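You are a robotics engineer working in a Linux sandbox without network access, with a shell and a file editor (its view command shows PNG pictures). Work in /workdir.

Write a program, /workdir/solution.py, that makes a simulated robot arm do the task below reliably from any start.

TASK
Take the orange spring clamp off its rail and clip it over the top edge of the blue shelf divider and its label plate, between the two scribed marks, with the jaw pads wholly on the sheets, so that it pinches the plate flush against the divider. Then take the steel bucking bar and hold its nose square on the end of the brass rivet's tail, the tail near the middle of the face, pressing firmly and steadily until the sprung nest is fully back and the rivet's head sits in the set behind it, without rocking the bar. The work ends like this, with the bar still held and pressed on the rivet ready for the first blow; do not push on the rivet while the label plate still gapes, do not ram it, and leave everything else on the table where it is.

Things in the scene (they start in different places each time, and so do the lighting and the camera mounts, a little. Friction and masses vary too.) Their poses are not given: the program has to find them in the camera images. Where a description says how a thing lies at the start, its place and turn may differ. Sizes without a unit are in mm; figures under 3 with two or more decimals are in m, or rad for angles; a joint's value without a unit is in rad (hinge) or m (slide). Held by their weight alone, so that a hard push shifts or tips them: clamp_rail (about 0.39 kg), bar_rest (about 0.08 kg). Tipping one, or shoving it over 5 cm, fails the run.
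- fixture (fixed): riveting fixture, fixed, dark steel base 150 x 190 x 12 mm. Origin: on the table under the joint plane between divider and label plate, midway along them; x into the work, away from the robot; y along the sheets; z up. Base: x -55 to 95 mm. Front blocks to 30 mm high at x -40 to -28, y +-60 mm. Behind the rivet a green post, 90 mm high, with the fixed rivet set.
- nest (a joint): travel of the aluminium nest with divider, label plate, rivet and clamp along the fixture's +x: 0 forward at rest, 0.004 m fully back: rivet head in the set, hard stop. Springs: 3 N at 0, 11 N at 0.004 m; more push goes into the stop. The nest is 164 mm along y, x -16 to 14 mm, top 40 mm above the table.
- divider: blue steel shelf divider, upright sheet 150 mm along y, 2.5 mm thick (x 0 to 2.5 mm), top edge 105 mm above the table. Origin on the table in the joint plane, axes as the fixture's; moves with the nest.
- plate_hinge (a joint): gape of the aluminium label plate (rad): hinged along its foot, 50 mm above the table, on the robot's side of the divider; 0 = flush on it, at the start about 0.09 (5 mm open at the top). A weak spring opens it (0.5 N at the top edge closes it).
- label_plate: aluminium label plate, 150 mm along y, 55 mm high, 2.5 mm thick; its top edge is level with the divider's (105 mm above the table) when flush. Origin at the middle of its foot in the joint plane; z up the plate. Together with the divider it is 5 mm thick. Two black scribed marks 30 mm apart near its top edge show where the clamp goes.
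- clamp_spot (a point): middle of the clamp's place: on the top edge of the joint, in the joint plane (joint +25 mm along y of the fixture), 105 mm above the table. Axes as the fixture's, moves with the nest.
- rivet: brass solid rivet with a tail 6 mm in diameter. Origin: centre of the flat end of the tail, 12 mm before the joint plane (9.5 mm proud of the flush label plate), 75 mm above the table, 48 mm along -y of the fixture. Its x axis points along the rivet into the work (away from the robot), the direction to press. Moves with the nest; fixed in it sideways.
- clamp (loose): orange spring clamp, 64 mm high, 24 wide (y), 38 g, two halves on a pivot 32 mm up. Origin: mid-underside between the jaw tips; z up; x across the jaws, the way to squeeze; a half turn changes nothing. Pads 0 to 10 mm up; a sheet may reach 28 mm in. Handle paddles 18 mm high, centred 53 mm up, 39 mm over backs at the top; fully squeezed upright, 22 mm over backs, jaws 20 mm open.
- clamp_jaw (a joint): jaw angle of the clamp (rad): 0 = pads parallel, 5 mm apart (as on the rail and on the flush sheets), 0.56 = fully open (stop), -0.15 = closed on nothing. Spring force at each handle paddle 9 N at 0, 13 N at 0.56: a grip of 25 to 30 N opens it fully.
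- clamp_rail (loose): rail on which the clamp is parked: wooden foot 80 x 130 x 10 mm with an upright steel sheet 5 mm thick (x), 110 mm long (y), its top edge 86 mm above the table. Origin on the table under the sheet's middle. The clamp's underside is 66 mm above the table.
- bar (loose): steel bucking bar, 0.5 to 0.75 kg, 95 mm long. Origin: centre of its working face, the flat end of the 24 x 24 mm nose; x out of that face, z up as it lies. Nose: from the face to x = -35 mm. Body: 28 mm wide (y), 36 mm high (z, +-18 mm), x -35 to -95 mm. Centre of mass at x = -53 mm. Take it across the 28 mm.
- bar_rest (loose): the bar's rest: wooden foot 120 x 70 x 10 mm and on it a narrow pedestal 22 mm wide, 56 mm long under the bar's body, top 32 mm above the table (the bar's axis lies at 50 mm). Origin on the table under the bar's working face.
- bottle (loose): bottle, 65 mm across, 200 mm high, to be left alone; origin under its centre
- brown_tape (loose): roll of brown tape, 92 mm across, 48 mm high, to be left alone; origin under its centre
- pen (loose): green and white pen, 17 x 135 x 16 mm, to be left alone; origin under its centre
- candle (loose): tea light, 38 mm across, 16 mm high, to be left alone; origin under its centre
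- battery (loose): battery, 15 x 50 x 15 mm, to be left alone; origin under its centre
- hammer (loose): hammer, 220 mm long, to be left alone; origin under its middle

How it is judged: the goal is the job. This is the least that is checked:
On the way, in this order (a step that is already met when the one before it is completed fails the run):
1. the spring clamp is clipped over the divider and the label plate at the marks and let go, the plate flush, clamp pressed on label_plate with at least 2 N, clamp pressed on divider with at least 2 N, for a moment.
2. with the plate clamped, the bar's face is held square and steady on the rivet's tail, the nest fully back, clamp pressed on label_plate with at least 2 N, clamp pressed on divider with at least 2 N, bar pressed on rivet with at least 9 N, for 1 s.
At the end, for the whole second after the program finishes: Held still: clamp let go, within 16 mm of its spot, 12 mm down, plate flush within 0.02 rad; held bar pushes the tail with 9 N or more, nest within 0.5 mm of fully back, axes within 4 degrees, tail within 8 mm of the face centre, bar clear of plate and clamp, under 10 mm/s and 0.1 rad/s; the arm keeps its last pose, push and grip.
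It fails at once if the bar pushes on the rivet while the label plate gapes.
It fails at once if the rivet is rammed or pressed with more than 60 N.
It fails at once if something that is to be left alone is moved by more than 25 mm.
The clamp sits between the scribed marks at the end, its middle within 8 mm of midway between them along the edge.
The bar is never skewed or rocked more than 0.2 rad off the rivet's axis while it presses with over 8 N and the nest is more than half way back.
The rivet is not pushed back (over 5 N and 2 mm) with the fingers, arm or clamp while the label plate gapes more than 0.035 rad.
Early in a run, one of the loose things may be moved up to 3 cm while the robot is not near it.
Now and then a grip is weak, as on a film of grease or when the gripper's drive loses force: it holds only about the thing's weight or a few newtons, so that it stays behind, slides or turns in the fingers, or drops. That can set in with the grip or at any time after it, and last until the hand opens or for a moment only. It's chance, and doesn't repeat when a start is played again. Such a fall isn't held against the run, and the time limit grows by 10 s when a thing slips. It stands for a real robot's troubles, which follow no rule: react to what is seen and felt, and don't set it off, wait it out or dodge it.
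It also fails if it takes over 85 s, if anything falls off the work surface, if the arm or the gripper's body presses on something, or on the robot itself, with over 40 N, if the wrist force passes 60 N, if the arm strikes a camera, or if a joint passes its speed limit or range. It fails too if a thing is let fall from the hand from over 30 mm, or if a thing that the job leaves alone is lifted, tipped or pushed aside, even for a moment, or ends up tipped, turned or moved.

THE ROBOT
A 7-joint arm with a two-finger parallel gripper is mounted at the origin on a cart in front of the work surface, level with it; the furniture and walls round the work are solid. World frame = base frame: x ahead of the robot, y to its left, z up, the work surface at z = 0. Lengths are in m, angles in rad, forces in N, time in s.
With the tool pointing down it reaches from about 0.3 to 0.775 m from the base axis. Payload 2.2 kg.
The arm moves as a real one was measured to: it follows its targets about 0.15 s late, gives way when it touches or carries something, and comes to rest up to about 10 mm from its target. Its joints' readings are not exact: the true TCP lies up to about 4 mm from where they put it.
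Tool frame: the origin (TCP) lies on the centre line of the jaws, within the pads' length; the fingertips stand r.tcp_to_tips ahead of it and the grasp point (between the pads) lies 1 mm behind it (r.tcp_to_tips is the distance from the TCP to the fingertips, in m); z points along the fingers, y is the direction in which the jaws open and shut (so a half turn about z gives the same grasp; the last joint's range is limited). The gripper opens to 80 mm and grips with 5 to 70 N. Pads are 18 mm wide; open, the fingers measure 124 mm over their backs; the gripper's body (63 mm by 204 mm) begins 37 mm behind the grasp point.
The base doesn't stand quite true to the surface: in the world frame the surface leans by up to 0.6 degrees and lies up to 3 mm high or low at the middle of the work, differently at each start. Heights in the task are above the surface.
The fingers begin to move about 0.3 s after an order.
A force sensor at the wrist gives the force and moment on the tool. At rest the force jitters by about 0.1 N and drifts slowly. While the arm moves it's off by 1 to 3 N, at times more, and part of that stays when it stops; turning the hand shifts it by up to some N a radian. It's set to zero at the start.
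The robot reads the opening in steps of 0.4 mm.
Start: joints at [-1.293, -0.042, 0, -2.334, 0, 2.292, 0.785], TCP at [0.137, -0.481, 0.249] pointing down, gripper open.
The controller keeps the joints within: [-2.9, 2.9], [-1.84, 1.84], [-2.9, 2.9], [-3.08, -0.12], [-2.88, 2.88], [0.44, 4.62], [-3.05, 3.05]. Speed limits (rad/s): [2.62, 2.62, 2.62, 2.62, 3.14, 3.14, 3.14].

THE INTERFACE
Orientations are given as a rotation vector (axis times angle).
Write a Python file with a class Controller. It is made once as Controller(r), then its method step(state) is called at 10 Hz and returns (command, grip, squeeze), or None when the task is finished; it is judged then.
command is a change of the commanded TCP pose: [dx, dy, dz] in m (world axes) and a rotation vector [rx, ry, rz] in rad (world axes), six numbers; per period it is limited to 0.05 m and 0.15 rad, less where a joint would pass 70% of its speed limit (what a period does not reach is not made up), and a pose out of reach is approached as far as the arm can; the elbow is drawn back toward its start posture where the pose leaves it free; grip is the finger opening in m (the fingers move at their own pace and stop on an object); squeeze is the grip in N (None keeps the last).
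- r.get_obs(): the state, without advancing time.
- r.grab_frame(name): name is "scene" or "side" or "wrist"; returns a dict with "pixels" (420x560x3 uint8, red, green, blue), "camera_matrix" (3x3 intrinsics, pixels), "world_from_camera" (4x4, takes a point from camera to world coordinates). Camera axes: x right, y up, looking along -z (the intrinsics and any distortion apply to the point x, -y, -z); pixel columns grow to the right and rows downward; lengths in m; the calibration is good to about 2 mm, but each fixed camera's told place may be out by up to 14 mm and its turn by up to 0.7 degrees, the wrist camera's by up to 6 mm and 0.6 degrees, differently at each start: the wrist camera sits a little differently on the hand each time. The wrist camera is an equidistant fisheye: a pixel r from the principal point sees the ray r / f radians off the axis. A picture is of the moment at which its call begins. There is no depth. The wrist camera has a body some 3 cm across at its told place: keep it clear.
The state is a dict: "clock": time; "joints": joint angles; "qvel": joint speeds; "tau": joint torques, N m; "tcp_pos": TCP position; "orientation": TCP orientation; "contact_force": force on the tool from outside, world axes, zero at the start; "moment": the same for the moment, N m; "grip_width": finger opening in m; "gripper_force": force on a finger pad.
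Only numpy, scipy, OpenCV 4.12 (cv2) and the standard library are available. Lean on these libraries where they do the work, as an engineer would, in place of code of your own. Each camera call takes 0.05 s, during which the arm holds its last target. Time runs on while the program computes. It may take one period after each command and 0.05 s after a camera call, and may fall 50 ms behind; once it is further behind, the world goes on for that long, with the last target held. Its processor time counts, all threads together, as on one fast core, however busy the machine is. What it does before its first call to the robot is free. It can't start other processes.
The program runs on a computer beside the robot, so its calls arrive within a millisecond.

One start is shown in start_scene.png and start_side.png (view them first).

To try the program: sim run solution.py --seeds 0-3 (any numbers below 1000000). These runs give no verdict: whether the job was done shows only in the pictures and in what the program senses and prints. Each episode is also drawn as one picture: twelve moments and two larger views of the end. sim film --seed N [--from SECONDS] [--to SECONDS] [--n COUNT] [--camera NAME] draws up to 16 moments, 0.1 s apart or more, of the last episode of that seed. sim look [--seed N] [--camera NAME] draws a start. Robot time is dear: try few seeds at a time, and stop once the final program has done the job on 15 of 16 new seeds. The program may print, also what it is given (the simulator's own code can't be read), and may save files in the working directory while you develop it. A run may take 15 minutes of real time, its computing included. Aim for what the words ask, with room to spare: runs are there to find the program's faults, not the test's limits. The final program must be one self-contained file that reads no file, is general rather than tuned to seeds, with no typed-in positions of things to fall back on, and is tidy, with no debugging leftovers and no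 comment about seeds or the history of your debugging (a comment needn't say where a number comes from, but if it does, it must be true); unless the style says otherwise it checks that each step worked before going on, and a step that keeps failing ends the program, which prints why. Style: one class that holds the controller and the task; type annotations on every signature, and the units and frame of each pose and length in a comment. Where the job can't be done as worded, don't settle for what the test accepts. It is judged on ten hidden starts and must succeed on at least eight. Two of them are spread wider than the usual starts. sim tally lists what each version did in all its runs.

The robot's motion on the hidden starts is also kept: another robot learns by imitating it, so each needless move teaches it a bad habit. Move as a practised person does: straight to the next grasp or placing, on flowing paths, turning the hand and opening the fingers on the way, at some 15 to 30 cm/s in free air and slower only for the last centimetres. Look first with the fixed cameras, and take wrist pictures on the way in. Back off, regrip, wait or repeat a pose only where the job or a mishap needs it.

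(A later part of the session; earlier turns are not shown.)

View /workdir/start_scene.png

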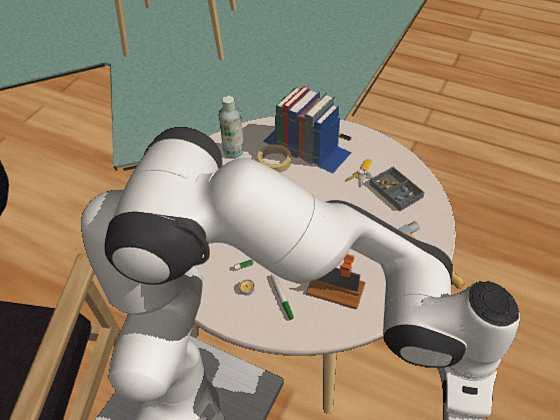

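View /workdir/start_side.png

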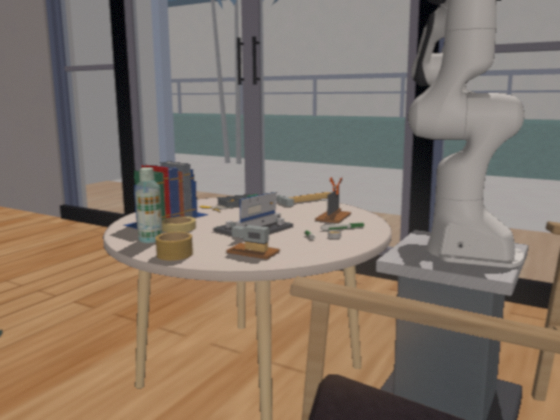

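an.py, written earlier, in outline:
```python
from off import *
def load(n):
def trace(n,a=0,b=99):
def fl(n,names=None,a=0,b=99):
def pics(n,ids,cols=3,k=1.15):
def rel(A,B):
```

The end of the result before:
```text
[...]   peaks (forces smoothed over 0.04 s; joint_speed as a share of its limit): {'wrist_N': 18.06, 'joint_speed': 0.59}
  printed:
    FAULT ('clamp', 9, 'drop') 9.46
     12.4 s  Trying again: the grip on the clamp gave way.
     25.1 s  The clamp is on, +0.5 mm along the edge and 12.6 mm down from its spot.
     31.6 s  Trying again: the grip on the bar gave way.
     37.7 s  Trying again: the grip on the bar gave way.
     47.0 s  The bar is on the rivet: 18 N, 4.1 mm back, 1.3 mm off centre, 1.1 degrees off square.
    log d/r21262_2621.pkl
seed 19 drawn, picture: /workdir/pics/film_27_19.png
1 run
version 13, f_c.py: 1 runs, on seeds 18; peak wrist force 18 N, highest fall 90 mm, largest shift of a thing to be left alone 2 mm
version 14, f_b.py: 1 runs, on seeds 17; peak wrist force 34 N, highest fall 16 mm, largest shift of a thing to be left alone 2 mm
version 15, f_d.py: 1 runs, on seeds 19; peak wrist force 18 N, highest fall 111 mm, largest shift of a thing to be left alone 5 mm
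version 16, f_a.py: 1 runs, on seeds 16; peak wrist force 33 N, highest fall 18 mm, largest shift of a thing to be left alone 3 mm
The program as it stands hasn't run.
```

```bash
cd /workdir && export OMP_NUM_THREADS=1; python -c "
from an import *
def ids(n,ts):
    log,fr,fits=load(n);T=np.array([f[1]['clock'] if f[0]=='wrist' else -9 for f in fr]);return [int(abs(T-t).argmin()) for t in ts]
trace(2629,16.5,27.6); fl(2629,['bar'],17,27.6)
pics(2629,ids(2629,[17.6,18.5,19.5,21,23.6,25,26,27,29]),3,1.0)
" | cut -c1-170 | awk 'NR%2==0 || /^f/'
```

View /workdir/m.png

View /workdir/pics/film_28_16.png

```text
16.61 f53  cpu   4 [ 470.9 -178.9   51.1] ref [ 470.5 -178.7   49.1] 0.06 err [-0.4  0.2 -1.1  0.5 -0.8  0.6] F [-0.3 -0.6  0.1] w55.9 g0
16.81 f53  cpu   3 [ 470.6 -178.8   49.1] ref [ 470.5 -178.7   49.1] 0.06 err [-0.   0.2  0.5 -0.2 -0.7  0.6] F [-0.5 -0.2  0.3] w55.9 g70
17.01 f53  cpu   1 [ 470.7 -178.8   48.9] ref [ 470.5 -178.7   49.1] 0.06 err [-0.3  0.1  0.2 -1.1 -0.   0.8] F [-0.5 -0.9  0. ] w49.9 g70
17.21 f53  cpu   2 [ 470.7 -178.8   48.9] ref [ 470.5 -178.7   49.1] 0.06 err [-0.3 -0.1  0.2 -1.3 -0.2  0.6] F [-0.8 -0.6  0.3] w30.2 g70
17.41 f53  cpu  14 [ 470.7 -178.8   48.9] ref [ 470.5 -178.7   55.1] 0.06 err [-0.3  0.2  0.1 -1.2 -0.2  0.9] F [-0.4  0.1  0.3] w28.0 g70
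17.66 f54  cpu   3 [ 469.  -178.3   49.1] ref [ 473.3 -168.2   89.4] 0.05 err [  4.   -1.5   2.1  -1.  -21.5  -8.7] F [-0.1 -0.4 -4.6] w28.0 g70
17.91 f55  cpu   4 [ 470.9 -174.1   73.7] ref [ 483.2 -131.4   95.5] 0.01 err [  0.1  -1.9  -2.7  38.1 -25.6  -8.7] F [-0.5 -1.5 -4.5] w28.0 g70
18.16 f56  cpu   6 [ 484.9 -134.2   93.2] ref [496.8 -87.4  91.2] -0.04 err [ -7.9 -17.6   1.6  49.5  -5.8  -4.4] F [ 1.4 -2.3 -4.8] w28.0 g70
18.41 f57  cpu   6 [495.9 -85.6  92.6] ref [523.1 -70.3  77.9] -0.05 err [ -4.5 -16.1  -0.4  20.5  -1.1  -4.4] F [-1.2  2.1 -5. ] w28.0 g70
18.66 f58  cpu   7 [511.7 -69.8  83.4] ref [537.2 -70.8  75.6] -0.05 err [ 1.4 -0.8  3.8 -3.2 -9.6 -6.9] F [-0.4  0.4 -4.6] w28.0 g70
18.91 f59  cpu   6 [526.  -74.   70.9] ref [547.5 -71.4  75.3] -0.05 err [  7.5   3.7   5.4  -1.8 -13.5  -6.9] F [-0.7 -1.1 -6.2] w28.0 g70
19.16 f60  cpu   4 [538.5 -74.3  76.3] ref [552.6 -71.7  75.2] -0.05 err [ 3.7  2.5 -2.4 -0.5 -5.  -5.3] F [ 0.8 -0.7 -4.8] w28.0 g70
19.36 f60  cpu   3 [545.4 -72.2  76.9] ref [552.6 -71.7  75.2] -0.05 err [ 5.  -0.1 -0.6  0.  -2.7 -4. ] F [-0.9 -0.2 -4.9] w28.0 g70
19.56 f60  cpu   3 [548.3 -71.4  73.8] ref [552.6 -71.7  75.2] -0.05 err [ 3.3 -0.   2.  -0.3 -3.8 -1.7] F [-0.4 -0.6 -5.6] w28.0 g70
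19.76 f60  cpu   3 [551.5 -72.1  74.4] ref [555.6 -71.9  75.2] -0.05 err [ 0.   0.5  0.1 -0.   0.4 -0. ] F [-0.7 -0.7 -5.6] w28.0 g70
19.96 f61  cpu  30 [554.  -72.   75.9] ref [558.6 -72.   75.2] -0.05 err [ 0.   0.2 -0.7 -0.  -0.1  0.8] F [-1.  -0.4 -6.2] w28.0 g70
20.21 f61  cpu   2 [556.5 -71.9  75.2] ref [561.6 -72.2  75.2] -0.05 err [-0.  -0.   0.7 -0.8 -4.5  1. ] F [-1.5 -0.1 -4.9] w28.0 g70
20.41 f62  cpu  31 [556.7 -72.1  74.5] ref [567.6 -72.5  75.2] -0.05 err [ 0.   0.2  0.5 -0.8 -8.4  1.2] F [-4.  -0.6 -4.6] w28.0 g70
20.66 f62  cpu   2 [558.4 -72.3  74.7] ref [573.6 -72.8  75.2] -0.05 err [  0.    0.3   0.7  -1.  -13.1   1.5] F [-7.  -0.  -4.8] w28.0 g70
20.86 f63  cpu  34 [560.4 -72.5  74.4] ref [579.6 -73.1  75.2] -0.05 err [  0.    0.4   1.3  -0.5 -14.5   1.4] F [-9.3  0.2 -4.8] w28.0 g70
21.11 f63  cpu   2 [565.1 -72.8  73.8] ref [585.6 -73.4  75.2] -0.05 err [ 0.   0.3  1.2 -0.8 -6.9  1.8] F [-8.9 -0.6 -5.8] w28.0 g70
21.31 f63  cpu   0 [570.5 -73.1  74.4] ref [541.7 -71.2  75.1] -0.05 err [ 0.   0.4  1.4 -1.2 -3.4  2.2] F [-5.7 -0.5 -5.3] w28.0 g70
21.51 f64  cpu 583 [549.8 -72.4  67.1] ref [541.7 -71.2  75.1] -0.05 err [ -1.3   0.8   8.7   2.7 -16.    3.3] F [-2.6 -0.1 -7.4] w28.0 g70
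21.84 f64  cpu   0 [545.4 -72.1  76.9] ref [541.7 -71.2  75.1] -0.05 err [-3.6  0.9 -2.9  2.   0.   4.9] F [-0.5 -0.3 -5.3] w27.6 g70
22.04 f64  cpu   2 [544.2 -71.9  77.9] ref [541.7 -71.2  75.1] -0.05 err [-2.9  0.9 -4.6  1.8  5.8  5.4] F [-0.9 -0.3 -0.5] w33.6 g0
22.24 f64  cpu   3 [543.  -71.8  80.5] ref [541.7 -71.2  75.1] -0.05 err [-0.   0.3 -4.8  1.7  2.5  5.1] F [-0.9 -0.7  0.5] w52.9 g0
22.44 f64  cpu   5 [540.1 -71.4  78.4] ref [541.7 -71.2  81.1] -0.05 err [ 2.1  0.2 -2.8  1.9  0.9  5. ] F [-0.7 -0.5 -0. ] w55.9 g0
22.64 f64  cpu   2 [539.4 -71.3  77.8] ref [541.7 -71.2 111.1] -0.05 err [ 2.5  0.2 -0.1  2.2 -0.5  5. ] F [-0.8 -0.4 -0.2] w55.9 g0
22.84 f64  cpu   0 [544.6 -71.9  89.6] ref [541.7 -71.2 148.3] -0.05 err [-6.9  1.2 -1.3 -0.5 36.6  3.3] F [-1.1  0.7 -1.4] w62.4 g0
23.04 f64  cpu   4 [549.2 -72.6 131.4] ref [540.8 -71.1 170.3] -0.05 err [-5.3  1.1 -9.5 -5.4 28.9  1.6] F [-0.5  0.6  0.7] w69.9 g0
23.24 f64  cpu   2 [545.1 -72.  161.5] ref [538.2 -71.1 183.1] -0.05 err [-0.8  0.5 -2.9 -4.4 23.1  1.2] F [-0.4 -0.8  1.5] w69.9 g0
23.44 f64  cpu   3 [540.8 -71.5 170.1] ref [534.  -71.  189.3] -0.05 err [-0.3  0.2  7.2 -4.3 15.  -0.4] F [-0.5 -0.5  0.6] w69.9 g0
23.64 f64  cpu   2 [539.2 -71.3 178. ] ref [530.8 -70.9 190. ] -0.05 err [-4.6  0.2  5.5 -4.1 24.6 -1.6] F [-1.1 -0.7 -0.9] w69.9 g0
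24.97 f67  cpu  52 [538.3 -71.2 190.1] ref [537.8 -67.3 190. ] 0.06 err [-6.8  0.3  0.1  1.6 31.7 -3. ] F [-0.3 -0.7  0.3] w69.9 g0
25.22 f68  cpu  35 [532.4 -68.7 187.1] ref [552.9 -59.4 190. ] 0.31 err [  2.9  -1.7   3.2 -76.9  -1.7   2.4] F [-0.7 -0.9  0.1] w67.7 g0
25.47 f69  cpu  31 [538.9 -60.4 191.5] ref [569.6 -51.  190. ] 0.58 err [   3.4   -3.4   -3.1 -103.8    8.3   11.7] F [-1.1 -0.3  1.1] w56.3 g0
25.72 f70  cpu  27 [554.9 -51.5 191.5] ref [586.2 -42.4 190. ] 0.84 err [  3.2  -3.6  -1.1 -99.9   1.2   8.8] F [-0.6 -1.3  1.9] w55.9 g0
25.97 f71  cpu  50 [574.7 -44.1 194.3] ref [603.3 -34.5 190. ] 1.11 err [ -3.9  -3.1  -7.4 -92.   21.4  10.3] F [-1.  -1.6 -0.1] w55.9 g0
26.22 f72  cpu  52 [595.7 -35.1 197.1] ref [620.4 -26.7 183.6] 1.38 err [ -5.3  -4.2  -7.  -93.8  22.9  17.4] F [ 1.5 -1.5 -1.2] w55.9 g0
26.47 f73  cpu  33 [611.9 -27.8 193.6] ref [628.2 -22.9 144.7] 1.51 err [ -3.   -3.8  -3.3 -85.5  11.2  14.4] F [-0.1 -0.7  3. ] w55.9 g0
26.72 f74  cpu  29 [620.2 -23.1 163.9] ref [628.9 -22.6  86.6] 1.52 err [  4.3  -1.9  13.9 -24.3   3.4  -2.6] F [-0.1  0.9  3.7] w55.9 g0
26.97 f75  cpu  31 [621.  -21.6 104.8] ref [628.4 -22.5  61.9] 1.52 err [ 4.8  0.1 12.1 26.5 17.7  1.6] F [-2.7 -0.9 10.8] w55.9 g0
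27.22 f75  cpu   0 [628.4 -25.1 101.8] ref [628.9 -22.6  75.2] 1.52 err [  0.3   2.7 -32.   28.4   8.4   9.9] F [-5.  -3.2 29.7] w55.9 g0
27.42 f75  cpu   1 [627.4 -25.  101.3] ref [628.9 -22.6  93.2] 1.52 err [  1.6   2.3 -26.   13.8   6.6   4.3] F [-4.6 -4.6 34.3] w55.9 g0
f54 17.51 bar     H 54/57/90 0.95 [55.7 -0.1 -0.5] [-0.004  0.007  0.   ]
f55 17.76 bar     H 50/57/89 0.88 [55.7 -0.1 -0.6] [-0.003  0.008  0.   ]
f56 18.01 bar     H 44/57/89 0.77 [55.7 -0.1 -0.6] [-0.003  0.009 -0.001]
f56 18.01 bar     H 44/57/90 0.77 [55.7 -0.1 -0.7] [-0.004  0.01  -0.001]
f57 18.26 bar     H 54/57/89 0.95 [55.7 -0.1 -0.6] [-0.003  0.01  -0.001]
f58 18.51 bar     H 54/57/89 0.95 [55.7 -0.1 -0.6] [-0.003  0.01  -0.001]
f59 18.76 bar     H 54/57/89 0.95 [55.7 -0.1 -0.6] [-0.003  0.01  -0.001]
f60 19.01 bar     H 43/57/89 0.62 [55.7 -0.1 -0.6] [-0.004  0.01  -0.001]
f60 19.01 bar     H 43/57/89 0.62 [55.7 -0.1 -0.6] [-0.003  0.011 -0.001]
f61 19.96 bar     H 42/54/86 0.56 [55.7 -0.1 -0.5] [-0.003  0.01  -0.002]
f61 19.96 bar     H 42/54/86 0.56 [55.6 -0.1 -0.4] [-0.003  0.008 -0.002]
f62 20.41 bar     H 38/51/83 0.43 [55.6 -0.1 -0.6] [-0.003  0.011 -0.001]
f62 20.41 bar     H 38/51/83 0.43 [55.6 -0.1 -0.7] [-0.003  0.013 -0.002]
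f63 20.86 bar     H 27/38/71 0.71 [55.6 -0.2 -0.6] [-0.004  0.011 -0.002]
f63 20.86 bar     H 33/40/73 0.82 [54.6 -0.2 -1.5] [-0.004  0.037 -0.002]
f64 21.51 bar     H 8/70/72 0.11 [ 72.2  -0.4 -46.5] [-0.006  0.685 -0.003]
f64 21.51 bar     H 17/69/69 0.25 [21.1 -0.4 88. ] [-0.101 -1.519  0.094]
f64 21.51 bar     H 11/34/34 0.32 [ 40.3  -0.2 -25.9] [-0.007  1.016 -0.006]
f64 21.51 bar     H 24/40/40 0.60 [ 29.6  -0.9 -12.1] [-0.018  0.842 -0.015]
f64 21.51 bar     H 14/45/45 0.31 [ 26.    0.2 -16.4] [-0.     1.087  0.002]
f64 21.51 bar     H 13/57/69 0.23 [75.2 -0.2 17.4] [-0.004 -0.145  0.001]
f64 21.51 bar     H 9/63/63 0.14 [75.6 -0.1 29.9] [-0.003  0.012  0.   ]
f64 21.51 bar     H 15/44/57 0.34 [71.  -0.  35.4] [-0.004 -0.408  0.005]
f65 23.74 bar       43/94/94 0.46 [610.7 -74.6  76.6] [-0.016 -0.069 -0.017]
f65 23.74 bar       38/92/92 0.41 [612.5 -68.6  78.7] [ 0.05  -0.048 -0.026]
f65 23.74 bar       21/77/77 0.27 [602.8 -82.4  80.3] [-0.133  0.05   0.002]
f65 23.74 bar       26/57/57 0.46 [ 502.6 -164.7   49.9] [ 0.039  0.073 -0.065]
f65 23.74 bar       30/86/86 0.25 [ 533.1 -173.8   49.4] [ 0.035 -0.045 -0.032]
f65 23.74 bar       32/81/81 0.40 [ 526.9 -170.4   48.6] [ 0.1   -0.054 -0.024]
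f65 23.74 bar       13/23/23 0.57 [628.8 -13.6  17. ] [ 1.501 -0.307  1.653]
f65 23.74 bar       0/0/0 0.00 [622.  -14.7  18.2] [1.571 0.    0.   ]
f65 23.74 bar       10/46/46 0.22 [592.5 -93.5  14.4] [-1.577 -0.001  1.576]
f65 23.74 bar       0/0/0 0.00 [ 622.  -109.2   18.2] [-1.571  0.     0.   ]
f65 23.74 bar       9/31/31 0.29 [ 613.9 -119.6   18.3] [-1.659 -0.001 -0.011]
f65 23.74 bar       13/60/60 0.22 [ 582.7 -104.4   26.8] [-1.765  0.024  1.573]
f65 23.74 bar       8/42/42 0.19 [ 622.8 -111.9   14.1] [-1.182 -0.004  1.575]
f65 23.74 bar       6/31/31 0.19 [623.2 -15.3  12. ] [1.516 0.3   1.549]
f65 23.74 bar       13/31/31 0.42 [ 620.5 -109.8   18.2] [-1.61  -0.015 -0.033]
f65 23.74 bar       19/21/21 0.90 [628.7 -14.7   5.9] [ 1.502 -0.296  1.651]
f65 23.74 bar       20/29/29 0.69 [623.7 -13.3  30.9] [1.545 0.009 0.017]
f65 23.74 bar       18/23/23 0.78 [ 618.3 -110.4   19.2] [-1.676 -0.005 -0.038]
f65 23.74 bar       47/58/58 0.81 [629.8  32.9  30.9] [ 1.512  0.035 -0.069]
f65 23.74 bar       21/47/47 0.25 [589.2 -93.4  15.4] [-1.619 -0.007  1.587]
f65 23.74 bar       0/0/0 0.00 [634.  -48.5  18.6] [-1.374  0.     0.   ]
f65 23.74 bar       15/21/21 0.71 [ 622.8 -107.    12.7] [-1.59   0.299 -0.03 ]
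f67 24.97 bar       35/38/38 0.92 [630.6  35.6  32. ] [ 1.513  0.038 -0.127]
f68 25.22 bar       33/39/39 0.85 [630.5  35.1  32.1] [ 1.513  0.036 -0.136]
f69 25.47 bar       23/28/28 0.82 [630.7  34.7  32.4] [ 1.515  0.032 -0.14 ]
f70 25.72 bar       40/53/53 0.25 [630.6  37.2  31.8] [ 1.514  0.019 -0.079]
f71 25.97 bar       24/43/43 0.56 [631.7  33.3  33.5] [ 1.517  0.018 -0.146]
f72 26.22 bar       24/34/34 0.71 [631.9  33.4  33.5] [ 1.517  0.017 -0.142]
f73 26.47 bar       20/27/27 0.74 [631.9  33.4  33.4] [ 1.517  0.016 -0.137]
f74 26.72 bar       15/23/23 0.65 [631.6  33.9  33.2] [ 1.517  0.015 -0.142]
f75 26.97 bar       18/29/29 0.62 [631.4  33.4  33.6] [ 1.517  0.014 -0.141]
```

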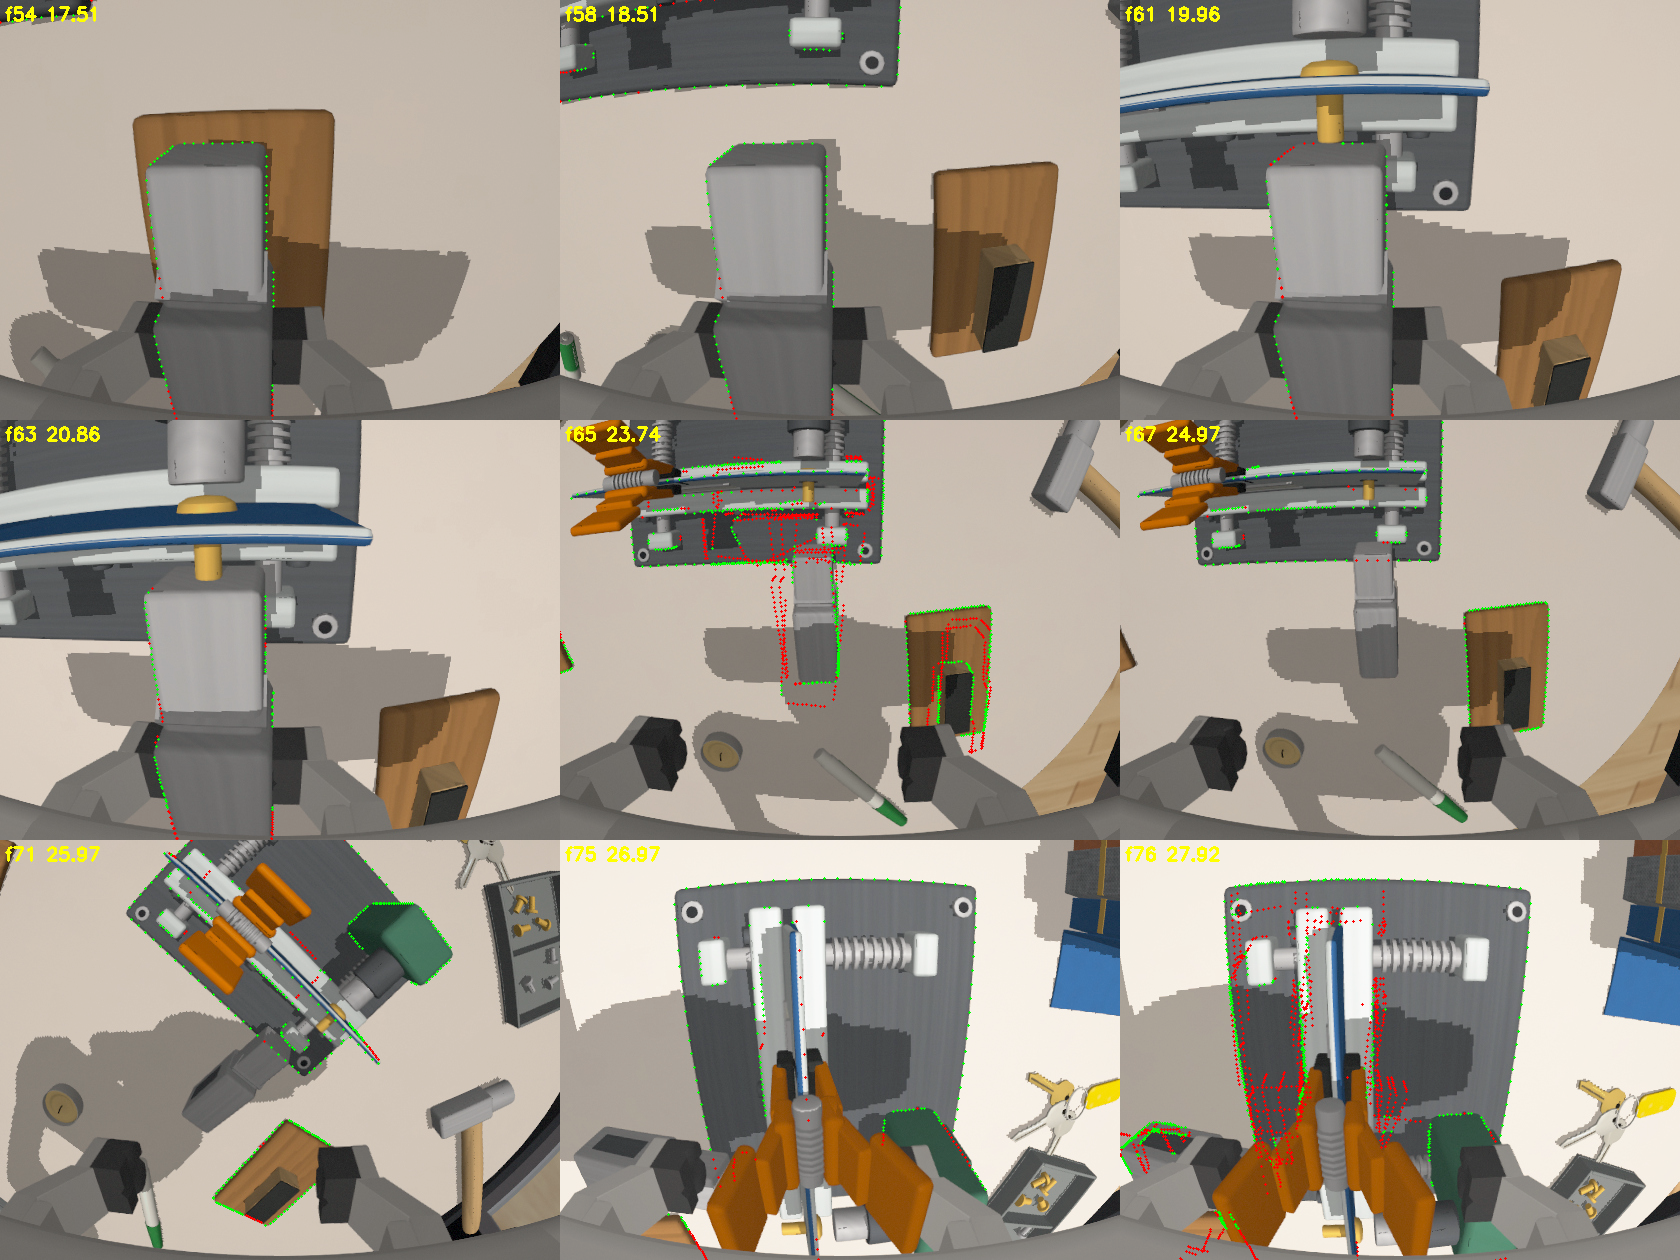

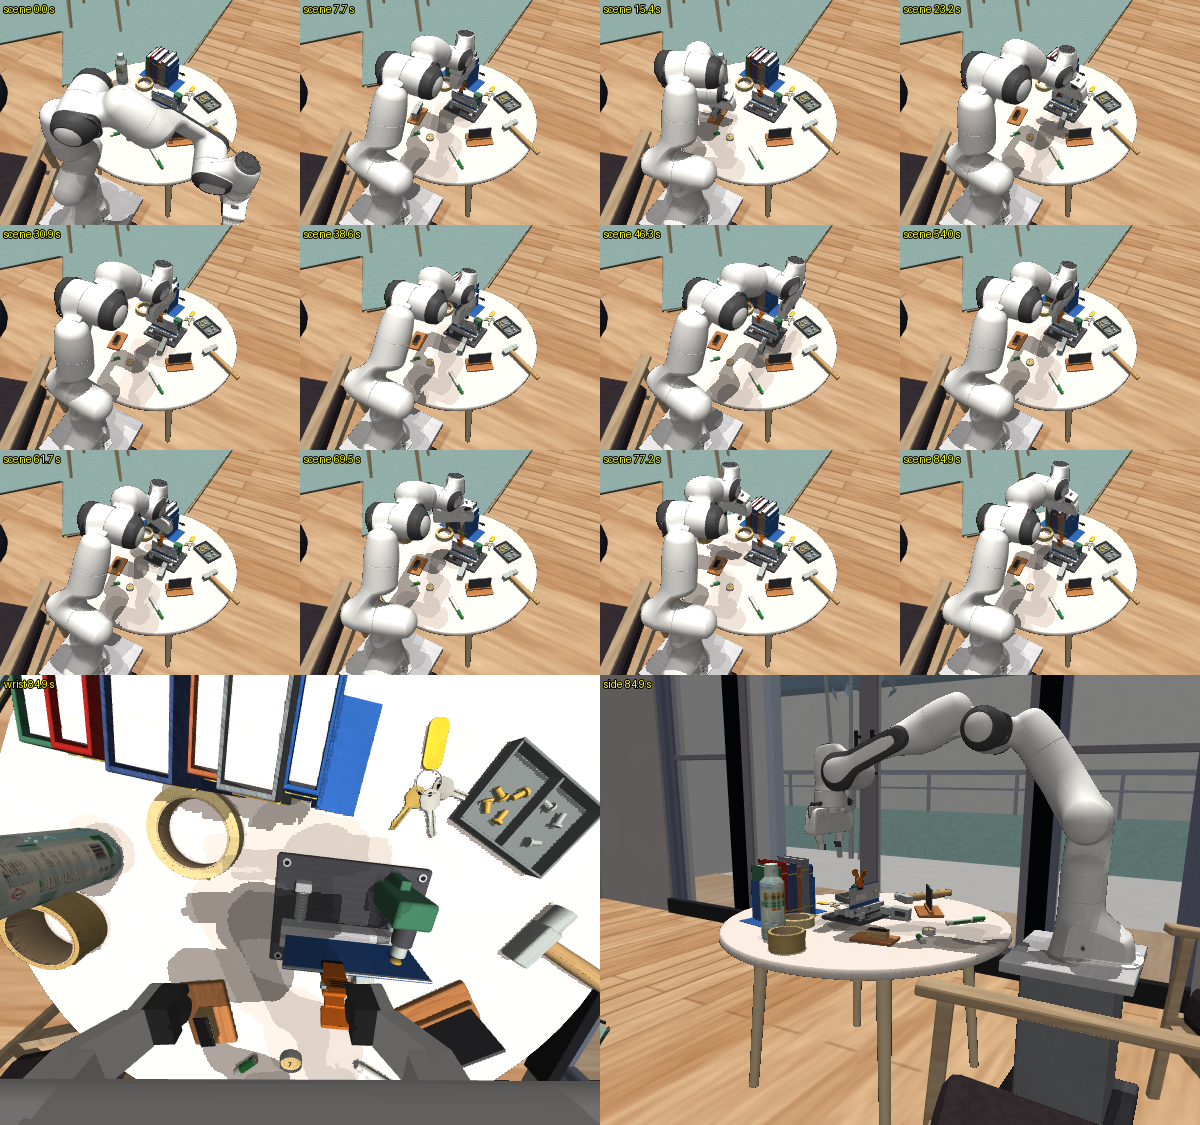

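```bash
cd /workdir && export OMP_NUM_THREADS=1; python -c "
from an import *
trace(2621,28.5,39); fl(2621,['bar'],29,39)
" | cut -c1-170 | awk 'NR%2==0 || /^f/'
cat > dep.py <<'EOF'
from an import *
for f in sorted(glob.glob('d/r*.pkl'))[int(sys.argv[1]):]:
    log,fr,fits=pickle.load(open(f,'rb'))
    for k in range(1,len(log)):
        a,b=log[k-1],log[k]
        if a['th']['clamp'][2] and not b['th']['clamp'][2] and b['th']['fixture'][0] is not None:
            r=rel(b['th']['fixture'][0],b['th']['clamp'][0])
            if abs(r[0])>6: continue
            j=k-1
            while log[j]['st']['grip_width']>.0225: j-=1
            T=lambda L:S.Controller._twist(np.r_[L['st']['tcp_pos'],L['st']['orientation']])
            pre=rel(a['th']['fixture'][0],T(log[j])@a['th']['clamp'][0])
            fx=rel(a['th']['fixture'][0],b['th']['fixture'][0])
            late=[rel(b['th']['fixture'][0],x[2].pose)[2] for x in fits if x[1]=='clamp' and x[0]>=b['nf'] and not x[4] and x[2].share>.8][:2]
            print(f[-8:-4],'pre',pre[:3],'post',r[:3],'rise %.1f'%(r[2]-pre[2]),'inhand z %.1f'%(a['th']['clamp'][0][2,3]*1e3),'fixmove',fx[:3],'tcp dz %.1f'%((b['st']['tcp_pos'][2]-log[j]['st']['tcp_pos'][2])*1e3),late)
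EOF
python dep.py 11; python -c "
from an import *
pics(2629,[64],1,1.0);a=cv2.imread('m.png');pics(2620,[62,63],2,1.0);cv2.imwrite('m.png',np.hstack([a,cv2.imread('m.png')]))"
```

View /workdir/m.png

```text
28.71 f89  cpu  67 [ 469.2 -229.9   67.4] ref [ 469.4 -231.    47.7] -0.06 err [ 0.7 -1.4 -4.5 17.9 -3.9  5.8] F [-0.1 -0.9  0.5] w55.9 g0
28.96 f89  cpu   3 [ 468.6 -230.5   55.4] ref [ 469.4 -231.    47.6] -0.06 err [ 0.  -0.2 -3.   5.4  0.2  4.6] F [ 0.3 -0.1 -0.1] w55.9 g0
29.16 f89  cpu   2 [ 469.6 -231.4   52.2] ref [ 469.4 -231.    47.6] -0.06 err [-0.6  0.7 -4.3 -2.3 -1.3  4.5] F [-0.3 -0.1 -0.1] w55.9 g0
29.36 f89  cpu   2 [ 469.4 -231.6   50.8] ref [ 469.4 -231.    47.6] -0.06 err [ 0.   0.6 -2.4 -3.7 -1.5  4. ] F [-0.3  0.2 -0.2] w55.9 g0
29.56 f89  cpu   2 [ 469.  -231.4   48.4] ref [ 469.4 -231.    47.6] -0.06 err [ 0.3  0.3 -0.1 -5.1 -1.9  4.1] F [-0.5 -0.1  0.2] w55.9 g0
29.76 f89  cpu   4 [ 469.3 -231.2   47.6] ref [ 469.4 -231.    47.6] -0.06 err [-0.1  0.3 -0.  -2.3 -0.7  2. ] F [-0.1 -0.1 -0.3] w55.9 g0
29.96 f89  cpu   0 [ 469.6 -231.2   47.7] ref [ 469.4 -231.    47.6] -0.06 err [-0.2  0.2 -0.1 -0.7 -0.3  0.4] F [-0.3  0.1 -0.2] w40.4 g0
30.16 f89  cpu   1 [ 469.6 -231.1   47.6] ref [ 469.4 -231.    47.6] -0.06 err [-0.3  0.1 -0.  -0.4  0.1 -0.1] F [-1.3  0.3  1.7] w27.6 g70
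30.36 f90  cpu  57 [ 469.6 -231.1   47.6] ref [ 469.4 -231.    47.6] -0.06 err [-0.3  0.1 -0.1 -0.   0.5 -1.3] F [-1.2  0.3  1. ] w28.0 g16
30.61 f91  cpu 283 [ 468.6 -230.7   47.9] ref [ 469.4 -231.    47.6] -0.06 err [-0.1 -0.2  2.8 -6.3 -3.1 -5.8] F [-1.6  0.6 -1. ] w28.0 g15
30.97 f91  cpu   2 [ 470.5 -230.9   48.9] ref [ 469.4 -231.    47.6] -0.06 err [-1.3  0.1 -1.5 -7.7 -0.8 -2.7] F [-1.5  0.5 -1.2] w28.0 g15
31.17 f91  cpu   0 [ 471.3 -232.    49.3] ref [ 469.4 -231.    47.6] -0.06 err [-2.5  1.8 -2.1 -7.1  5.4  2.8] F [-0.   0.1  0.2] w34.0 g0
31.37 f91  cpu   0 [ 471.3 -232.9   49.5] ref [ 469.4 -231.    47.6] -0.06 err [-1.9  1.9 -1.8 -3.8  3.4  2.3] F [-0.6 -0.2 -0.1] w52.9 g0
31.57 f91  cpu   3 [ 471.5 -232.1   49.4] ref [ 469.4 -231.    53.6] -0.06 err [-2.   0.9 -1.5 -2.4  3.   1.3] F [-0.  -0.5 -0.3] w55.9 g0
31.77 f91  cpu   1 [ 466.4 -229.3   46.1] ref [ 469.4 -231.    83.6] -0.06 err [  8.6  -4.6   7.3   4.6 -23.2 -12.4] F [-0.8 -0.2 -0.4] w55.9 g0
31.97 f91  cpu   2 [ 464.6 -228.8   53.5] ref [ 469.4 -231.   128.8] -0.06 err [  4.   -1.1   7.9   0.5 -18.5 -10. ] F [-1.4 -0.5 -1.8] w62.4 g0
32.17 f91  cpu   2 [ 469.4 -233.2  102. ] ref [ 469.3 -231.   157.8] -0.06 err [  1.6   2.3  -7.3   0.9 -21.7  -6.3] F [-0.5 -0.7  0. ] w69.9 g0
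32.37 f91  cpu   0 [ 466.9 -232.5  143.7] ref [ 468.5 -231.1  174.9] -0.06 err [  5.4  -0.3  -2.8   0.6 -18.7  -6. ] F [-1.  -0.3  2.2] w69.9 g0
32.57 f91  cpu   2 [ 464.7 -230.2  158.3] ref [ 466.9 -231.3  185. ] -0.06 err [  4.5  -1.3   8.5  -0.5 -13.3  -6. ] F [-0.5  0.1 -0. ] w69.9 g0
32.77 f91  cpu   5 [ 464.8 -230.2  168.1] ref [ 463.8 -231.6  189.9] -0.06 err [ 2.9 -1.2  9.8 -1.3 -6.8 -3.9] F [-0.4  0.1  0.2] w69.9 g0
32.97 f93  cpu 334 [ 464.5 -230.   179.8] ref [ 467.6 -231.3  190. ] -0.05 err [ 1.  -1.8  4.9 -1.2 -2.5 -2. ] F [ 0.2  1.8 -0.1] w69.9 g0
33.38 f94  cpu   0 [ 465.3 -229.9  186.4] ref [ 469.8 -231.2  170.5] -0.04 err [-1.8 -1.6  2.6 -6.7  8.1 -5.4] F [-0.1 -0.4 -0.6] w69.9 g0
33.63 f95  cpu   5 [ 469.7 -231.   181.1] ref [ 470.8 -231.2  117. ] -0.04 err [-1.1  0.1  3.9 -1.7 17.7  4.5] F [-0.  -0.3  1.5] w57.1 g0
33.88 f96  cpu   2 [ 467.9 -229.   125.2] ref [ 470.4 -231.3   79.1] -0.04 err [ 0.9 -1.6 22.8 -3.2 15.5  3.2] F [ 0.1  0.1 -1.2] w55.9 g0
34.13 f97  cpu   3 [ 467.6 -229.1   83.6] ref [ 469.9 -231.3   60.3] -0.04 err [ 0.9 -1.3  8.  -1.2 13.8  2.1] F [-0.7 -0.4 -0.9] w55.9 g0
34.38 f98  cpu   3 [ 470.4 -230.9   72.9] ref [ 469.6 -231.3   52.5] -0.04 err [-1.6  0.1 -8.2  3.7 13.   1.1] F [-0.1 -0.5  0.1] w55.9 g0
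34.63 f99  cpu   3 [ 470.1 -230.7   65.4] ref [ 469.4 -231.2   48.4] -0.04 err [-1.1 -0.3 -8.   3.9  8.5 -1.6] F [-1.1  0.4 -0.1] w55.9 g0
34.83 f99  cpu   2 [ 469.9 -230.8   56.8] ref [ 469.4 -231.2   48.4] -0.04 err [-0.7 -0.2 -5.2  3.6  3.7 -3.4] F [-1.1  0.1  0.1] w55.9 g0
35.03 f99  cpu   2 [ 470.3 -231.1   51.8] ref [ 469.4 -231.2   48.4] -0.04 err [-1.2  0.  -2.6  3.4  1.6 -3.2] F [-0.3  0.1 -0.3] w55.9 g0
35.23 f99  cpu   3 [ 470.2 -231.1   50.3] ref [ 469.4 -231.2   48.4] -0.04 err [-0.7 -0.  -1.4  1.5  0.6 -1.8] F [-0.5  0.1  0.2] w55.9 g0
35.43 f99  cpu   4 [ 469.9 -231.2   49.3] ref [ 469.4 -231.2   48.4] -0.04 err [-0.5  0.2 -0.5  0.  -0.3 -0.7] F [-0.3 -0.2 -0.1] w55.9 g0
35.63 f99  cpu   4 [ 469.8 -231.3   48.6] ref [ 469.4 -231.2   48.4] -0.04 err [-0.4  0.3 -0.1  0.  -0.  -0. ] F [-0.2 -0.  -0.3] w40.4 g0
35.83 f99  cpu   4 [ 469.8 -231.3   48.5] ref [ 469.4 -231.2   48.4] -0.04 err [-0.5  0.2 -0.1 -0.7 -0.3  0.3] F [-1.2  0.5  1.7] w27.6 g70
36.03 f100 cpu  57 [ 469.8 -231.3   48.5] ref [ 469.2 -228.4   76.6] -0.05 err [-0.4  0.1 -0.  -0.6 -0.7  0.1] F [-0.4 -0.   0.7] w28.0 g32
36.28 f101 cpu  64 [ 468.2 -229.7   53.9] ref [ 467.7 -200.9   95.9] -0.08 err [  1.3  -1.3   1.2   4.2 -22.7 -10. ] F [-2.2 -2.4 -4.2] w28.0 g31
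36.53 f101 cpu   1 [ 471. -214.   88.] ref [ 468.8 -220.3   88.6] -0.06 err [ -2.3  -6.8  -4.    8.4 -11.3  -6.1] F [-1.4  1.4 -0.6] w6.4 g0
36.73 f101 cpu   2 [ 472.  -218.7   94.7] ref [ 468.8 -220.3   88.6] -0.06 err [ -1.8   4.1  -5.1 -11.9  11.1   7.9] F [-0.4 -0.2 -0.1] w0.4 g0
36.93 f101 cpu   4 [ 466.8 -224.8   90.1] ref [ 468.8 -220.3   88.6] -0.06 err [ 2.5  3.5 -0.2 -1.1 -0.   2.2] F [-0.8 -0.4 -0.2] w0.4 g0
37.13 f101 cpu   2 [ 467.4 -222.    88.9] ref [ 468.8 -220.3   88.6] -0.06 err [ 1.1  1.  -0.2 -6.3  0.7  1.5] F [-0.2  0.1  0.2] w16.3 g0
37.33 f101 cpu   4 [ 468.1 -220.6   88.9] ref [ 468.8 -220.3   88.6] -0.06 err [ 0.7  0.  -0.2 -8.5  0.5  1.3] F [-0.3 -0.  -0.2] w36.3 g0
37.53 f101 cpu   3 [ 468.1 -220.5   88.9] ref [ 468.8 -220.3   88.6] -0.06 err [ 0.5  0.2 -0.4 -7.7  1.2  1.3] F [-0.4 -0.2  0.1] w54.4 g0
37.73 f101 cpu   3 [ 468.1 -220.5   88.9] ref [ 468.8 -220.3   94.6] -0.06 err [ 0.6  0.1 -0.4 -8.4  0.7  1.5] F [-0.4  0.   0.1] w55.9 g0
37.93 f101 cpu   4 [ 465.5 -219.2   86.3] ref [ 468.8 -220.3  124.6] -0.06 err [  7.5  -3.2   7.9  -2.6 -21.3  -8. ] F [-0.7  0.1  0.2] w55.9 g0
38.13 f101 cpu   1 [ 464.6 -218.4   91.9] ref [ 468.7 -220.3  156. ] -0.06 err [  2.9  -1.6  12.3  14.3 -20.9  -7.8] F [-0.4  0.3 -2. ] w62.4 g0
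38.33 f101 cpu   3 [ 469.  -219.8  130.5] ref [ 467.5 -220.3  174.6] -0.06 err [  1.4  -1.7   1.9  19.7 -19.   -7.2] F [0.  0.1 1.3] w69.9 g0
38.53 f101 cpu   3 [ 467.5 -218.5  159. ] ref [ 464.9 -220.3  185.3] -0.06 err [  2.2  -2.6   4.9  16.9 -15.3  -6.7] F [ 0.  -0.3  0.8] w69.9 g0
38.73 f101 cpu   0 [ 465.6 -218.   168.2] ref [ 460.8 -220.2  189.8] -0.06 err [  1.   -2.   11.5  12.5 -11.8  -3.8] F [-0.3  0.  -0.3] w69.9 g0
38.93 f103 cpu 134 [ 463.6 -219.6  176.9] ref [ 463.7 -224.1  190. ] -0.05 err [-0.2 -0.3  8.4  9.  -5.8  0.5] F [-0.6  0.1  0.1] w69.9 g0
f90 30.36 bar     H 52/56/90 0.93 [55.8 -0.2 -0.8] [-0.007  0.004  0.004]
f91 30.61 bar     H 52/55/88 0.95 [56.3 -0.3 -2.4] [-0.005  0.048 -0.003]
f91 30.61 bar     H 50/56/89 0.89 [56.3 -0.2 -0.9] [-0.007  0.009  0.004]
f91 30.61 bar     H 52/56/88 0.93 [56.2 -0.3 -2.4] [-0.006  0.05  -0.004]
f91 30.61 bar     H 17/55/55 0.31 [ 52.4   0.1 -12.2] [0.002 0.695 0.006]
f91 30.61 bar     H 0/27/27 0.00 [ 49.5  -0.2 -31.4] [-0.013  1.004 -0.006]
f91 30.61 bar     H 49/55/89 0.89 [56.4 -0.2 -0.9] [-0.007  0.007  0.006]
f91 30.61 bar     H 13/54/54 0.24 [ 62.   -0.8 -14.6] [0.056 0.822 0.054]
f91 30.61 bar     H 26/62/81 0.42 [ 56.6   0.6 -21.4] [0.008 0.455 0.014]
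f92 32.97 bar       94/100/100 0.94 [ 526.1 -233.5   49.2] [-0.044 -0.008  0.016]
f92 32.97 bar       94/100/100 0.94 [ 526.1 -233.6   50.3] [-0.046 -0.024  0.018]
f92 32.97 bar       94/100/100 0.94 [ 526.1 -233.6   49.4] [-0.045 -0.012  0.017]
f92 32.97 bar       94/100/100 0.94 [ 526.1 -233.6   50.5] [-0.046 -0.026  0.019]
f92 32.97 bar       94/100/100 0.94 [ 526.2 -233.5   49. ] [-0.043 -0.005  0.016]
f92 32.97 bar       94/100/100 0.94 [ 526.1 -233.6   50.1] [-0.045 -0.022  0.017]
f94 33.23 bar       93/100/100 0.93 [ 526.3 -233.5   49.1] [-0.044 -0.007  0.018]
f95 33.48 bar       91/100/100 0.91 [ 526.7 -233.7   48.9] [-0.043 -0.005  0.019]
f96 33.73 bar       84/100/100 0.78 [ 526.3 -233.7   48.5] [-0.043 -0.004  0.019]
f97 33.98 bar       87/98/98 0.89 [ 525.8 -233.7   47.8] [-0.043 -0.004  0.016]
f98 34.23 bar       86/96/105 0.90 [ 525.5 -233.7   48.4] [-0.043 -0.006  0.013]
f99 34.48 bar       87/90/105 0.97 [ 525.3 -233.6   48.8] [-0.044 -0.007  0.012]
f100 36.03 bar     H 50/55/89 0.91 [55.4 -0.1  0.1] [-0.005 -0.     0.003]
f101 36.28 bar     H 25/55/89 0.38 [55.5 -0.1  0.3] [-0.005 -0.004  0.003]
f101 36.28 bar     H 57/59/88 0.97 [55.9 -0.2  0.7] [-0.005  0.066 -0.   ]
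f102 38.93 bar       86/93/93 0.92 [ 525.2 -231.7   48.7] [-0.05   0.001  0.001]
f102 38.93 bar       86/93/93 0.92 [ 525.2 -231.8   48.8] [-0.05  -0.    -0.002]
f102 38.93 bar       85/91/91 0.93 [ 525.2 -231.7   48.5] [-0.049  0.004 -0.005]
f102 38.93 bar       45/97/97 0.46 [ 533.6 -231.2   89.9] [-0.054 -0.07   0.002]
2067 pre [-0.2 23.5 86.9] post [ 1.2 23.2 90. ] rise 3.1 inhand z 58.3 fixmove [-0.   0.   0.1] tcp dz -0.9 []
2070 pre [-0.5 25.1 86.9] post [ 1.4 24.5 89.7] rise 2.8 inhand z 57.7 fixmove [-0.1 -0.1 -0.1] tcp dz -0.8 []
2277 pre [ 0.3 24.7 87.5] post [ 1.  25.1 91.3] rise 3.8 inhand z 58.6 fixmove [0.1 0.  0.1] tcp dz -0.5 []
2279 pre [ 0.1 25.3 87.5] post [ 1.2 25.  91.2] rise 3.7 inhand z 57.6 fixmove [-0.1 -0.1  0. ] tcp dz -0.3 []
2283 pre [ 0.2 24.1 87.5] post [ 1.2 24.2 91.5] rise 4.0 inhand z 58.8 fixmove [-0.1  0.1  0.2] tcp dz -0.5 []
2275 pre [-0.6 25.  87.7] post [ 1.3 24.5 90.6] rise 2.9 inhand z 57.4 fixmove [-0.1 -0.1  0. ] tcp dz -0.7 []
2428 pre [-0.  25.2 87.1] post [ 1.3 25.2 91.1] rise 4.0 inhand z 59.7 fixmove [-0.  -0.1  0.1] tcp dz -0.2 []
2421 pre [-0.  24.9 87.1] post [ 0.9 25.1 90.4] rise 3.3 inhand z 58.2 fixmove [0.1 0.  0.1] tcp dz -0.8 []
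2425 pre [-0.3 24.3 87.2] post [ 1.  25.4 89.8] rise 2.6 inhand z 58.3 fixmove [0.1 0.1 0.1] tcp dz -0.7 [np.float64(90.0)]
2628 pre [-1.5 24.4 88.2] post [ 1.  26.1 91.7] rise 3.5 inhand z 35.1 fixmove [ 0.1  0.  -0.1] tcp dz -0.3 []
2629 pre [-0.8 25.2 88.1] post [ 0.9 24.9 91.6] rise 3.5 inhand z 58.2 fixmove [ 0.1 -0.  -0. ] tcp dz -1.4 [np.float64(91.2), np.float64(74.2)]
2629 pre [-0.5 25.  88. ] post [ 1.2 25.2 92.2] rise 4.2 inhand z 57.5 fixmove [-0.  -0.1 -0. ] tcp dz -1.2 [np.float64(91.9)]
2621 pre [ 0.9 25.4 87.9] post [ 1.4 25.5 92.4] rise 4.5 inhand z 38.8 fixmove [-0.4  0.  -0.2] tcp dz 0.8 []
2620 pre [-0.2 24.9 87.8] post [ 0.9 25.4 90.2] rise 2.4 inhand z 57.8 fixmove [ 0.1 -0.   0.1] tcp dz -1.0 [np.float64(89.5), np.float64(89.8)]
2620 pre [-0.8 24.6 87.8] post [ 1.1 24.9 91.9] rise 4.1 inhand z 57.0 fixmove [-0.  -0.1 -0. ] tcp dz -0.9 [np.float64(92.2)]
```

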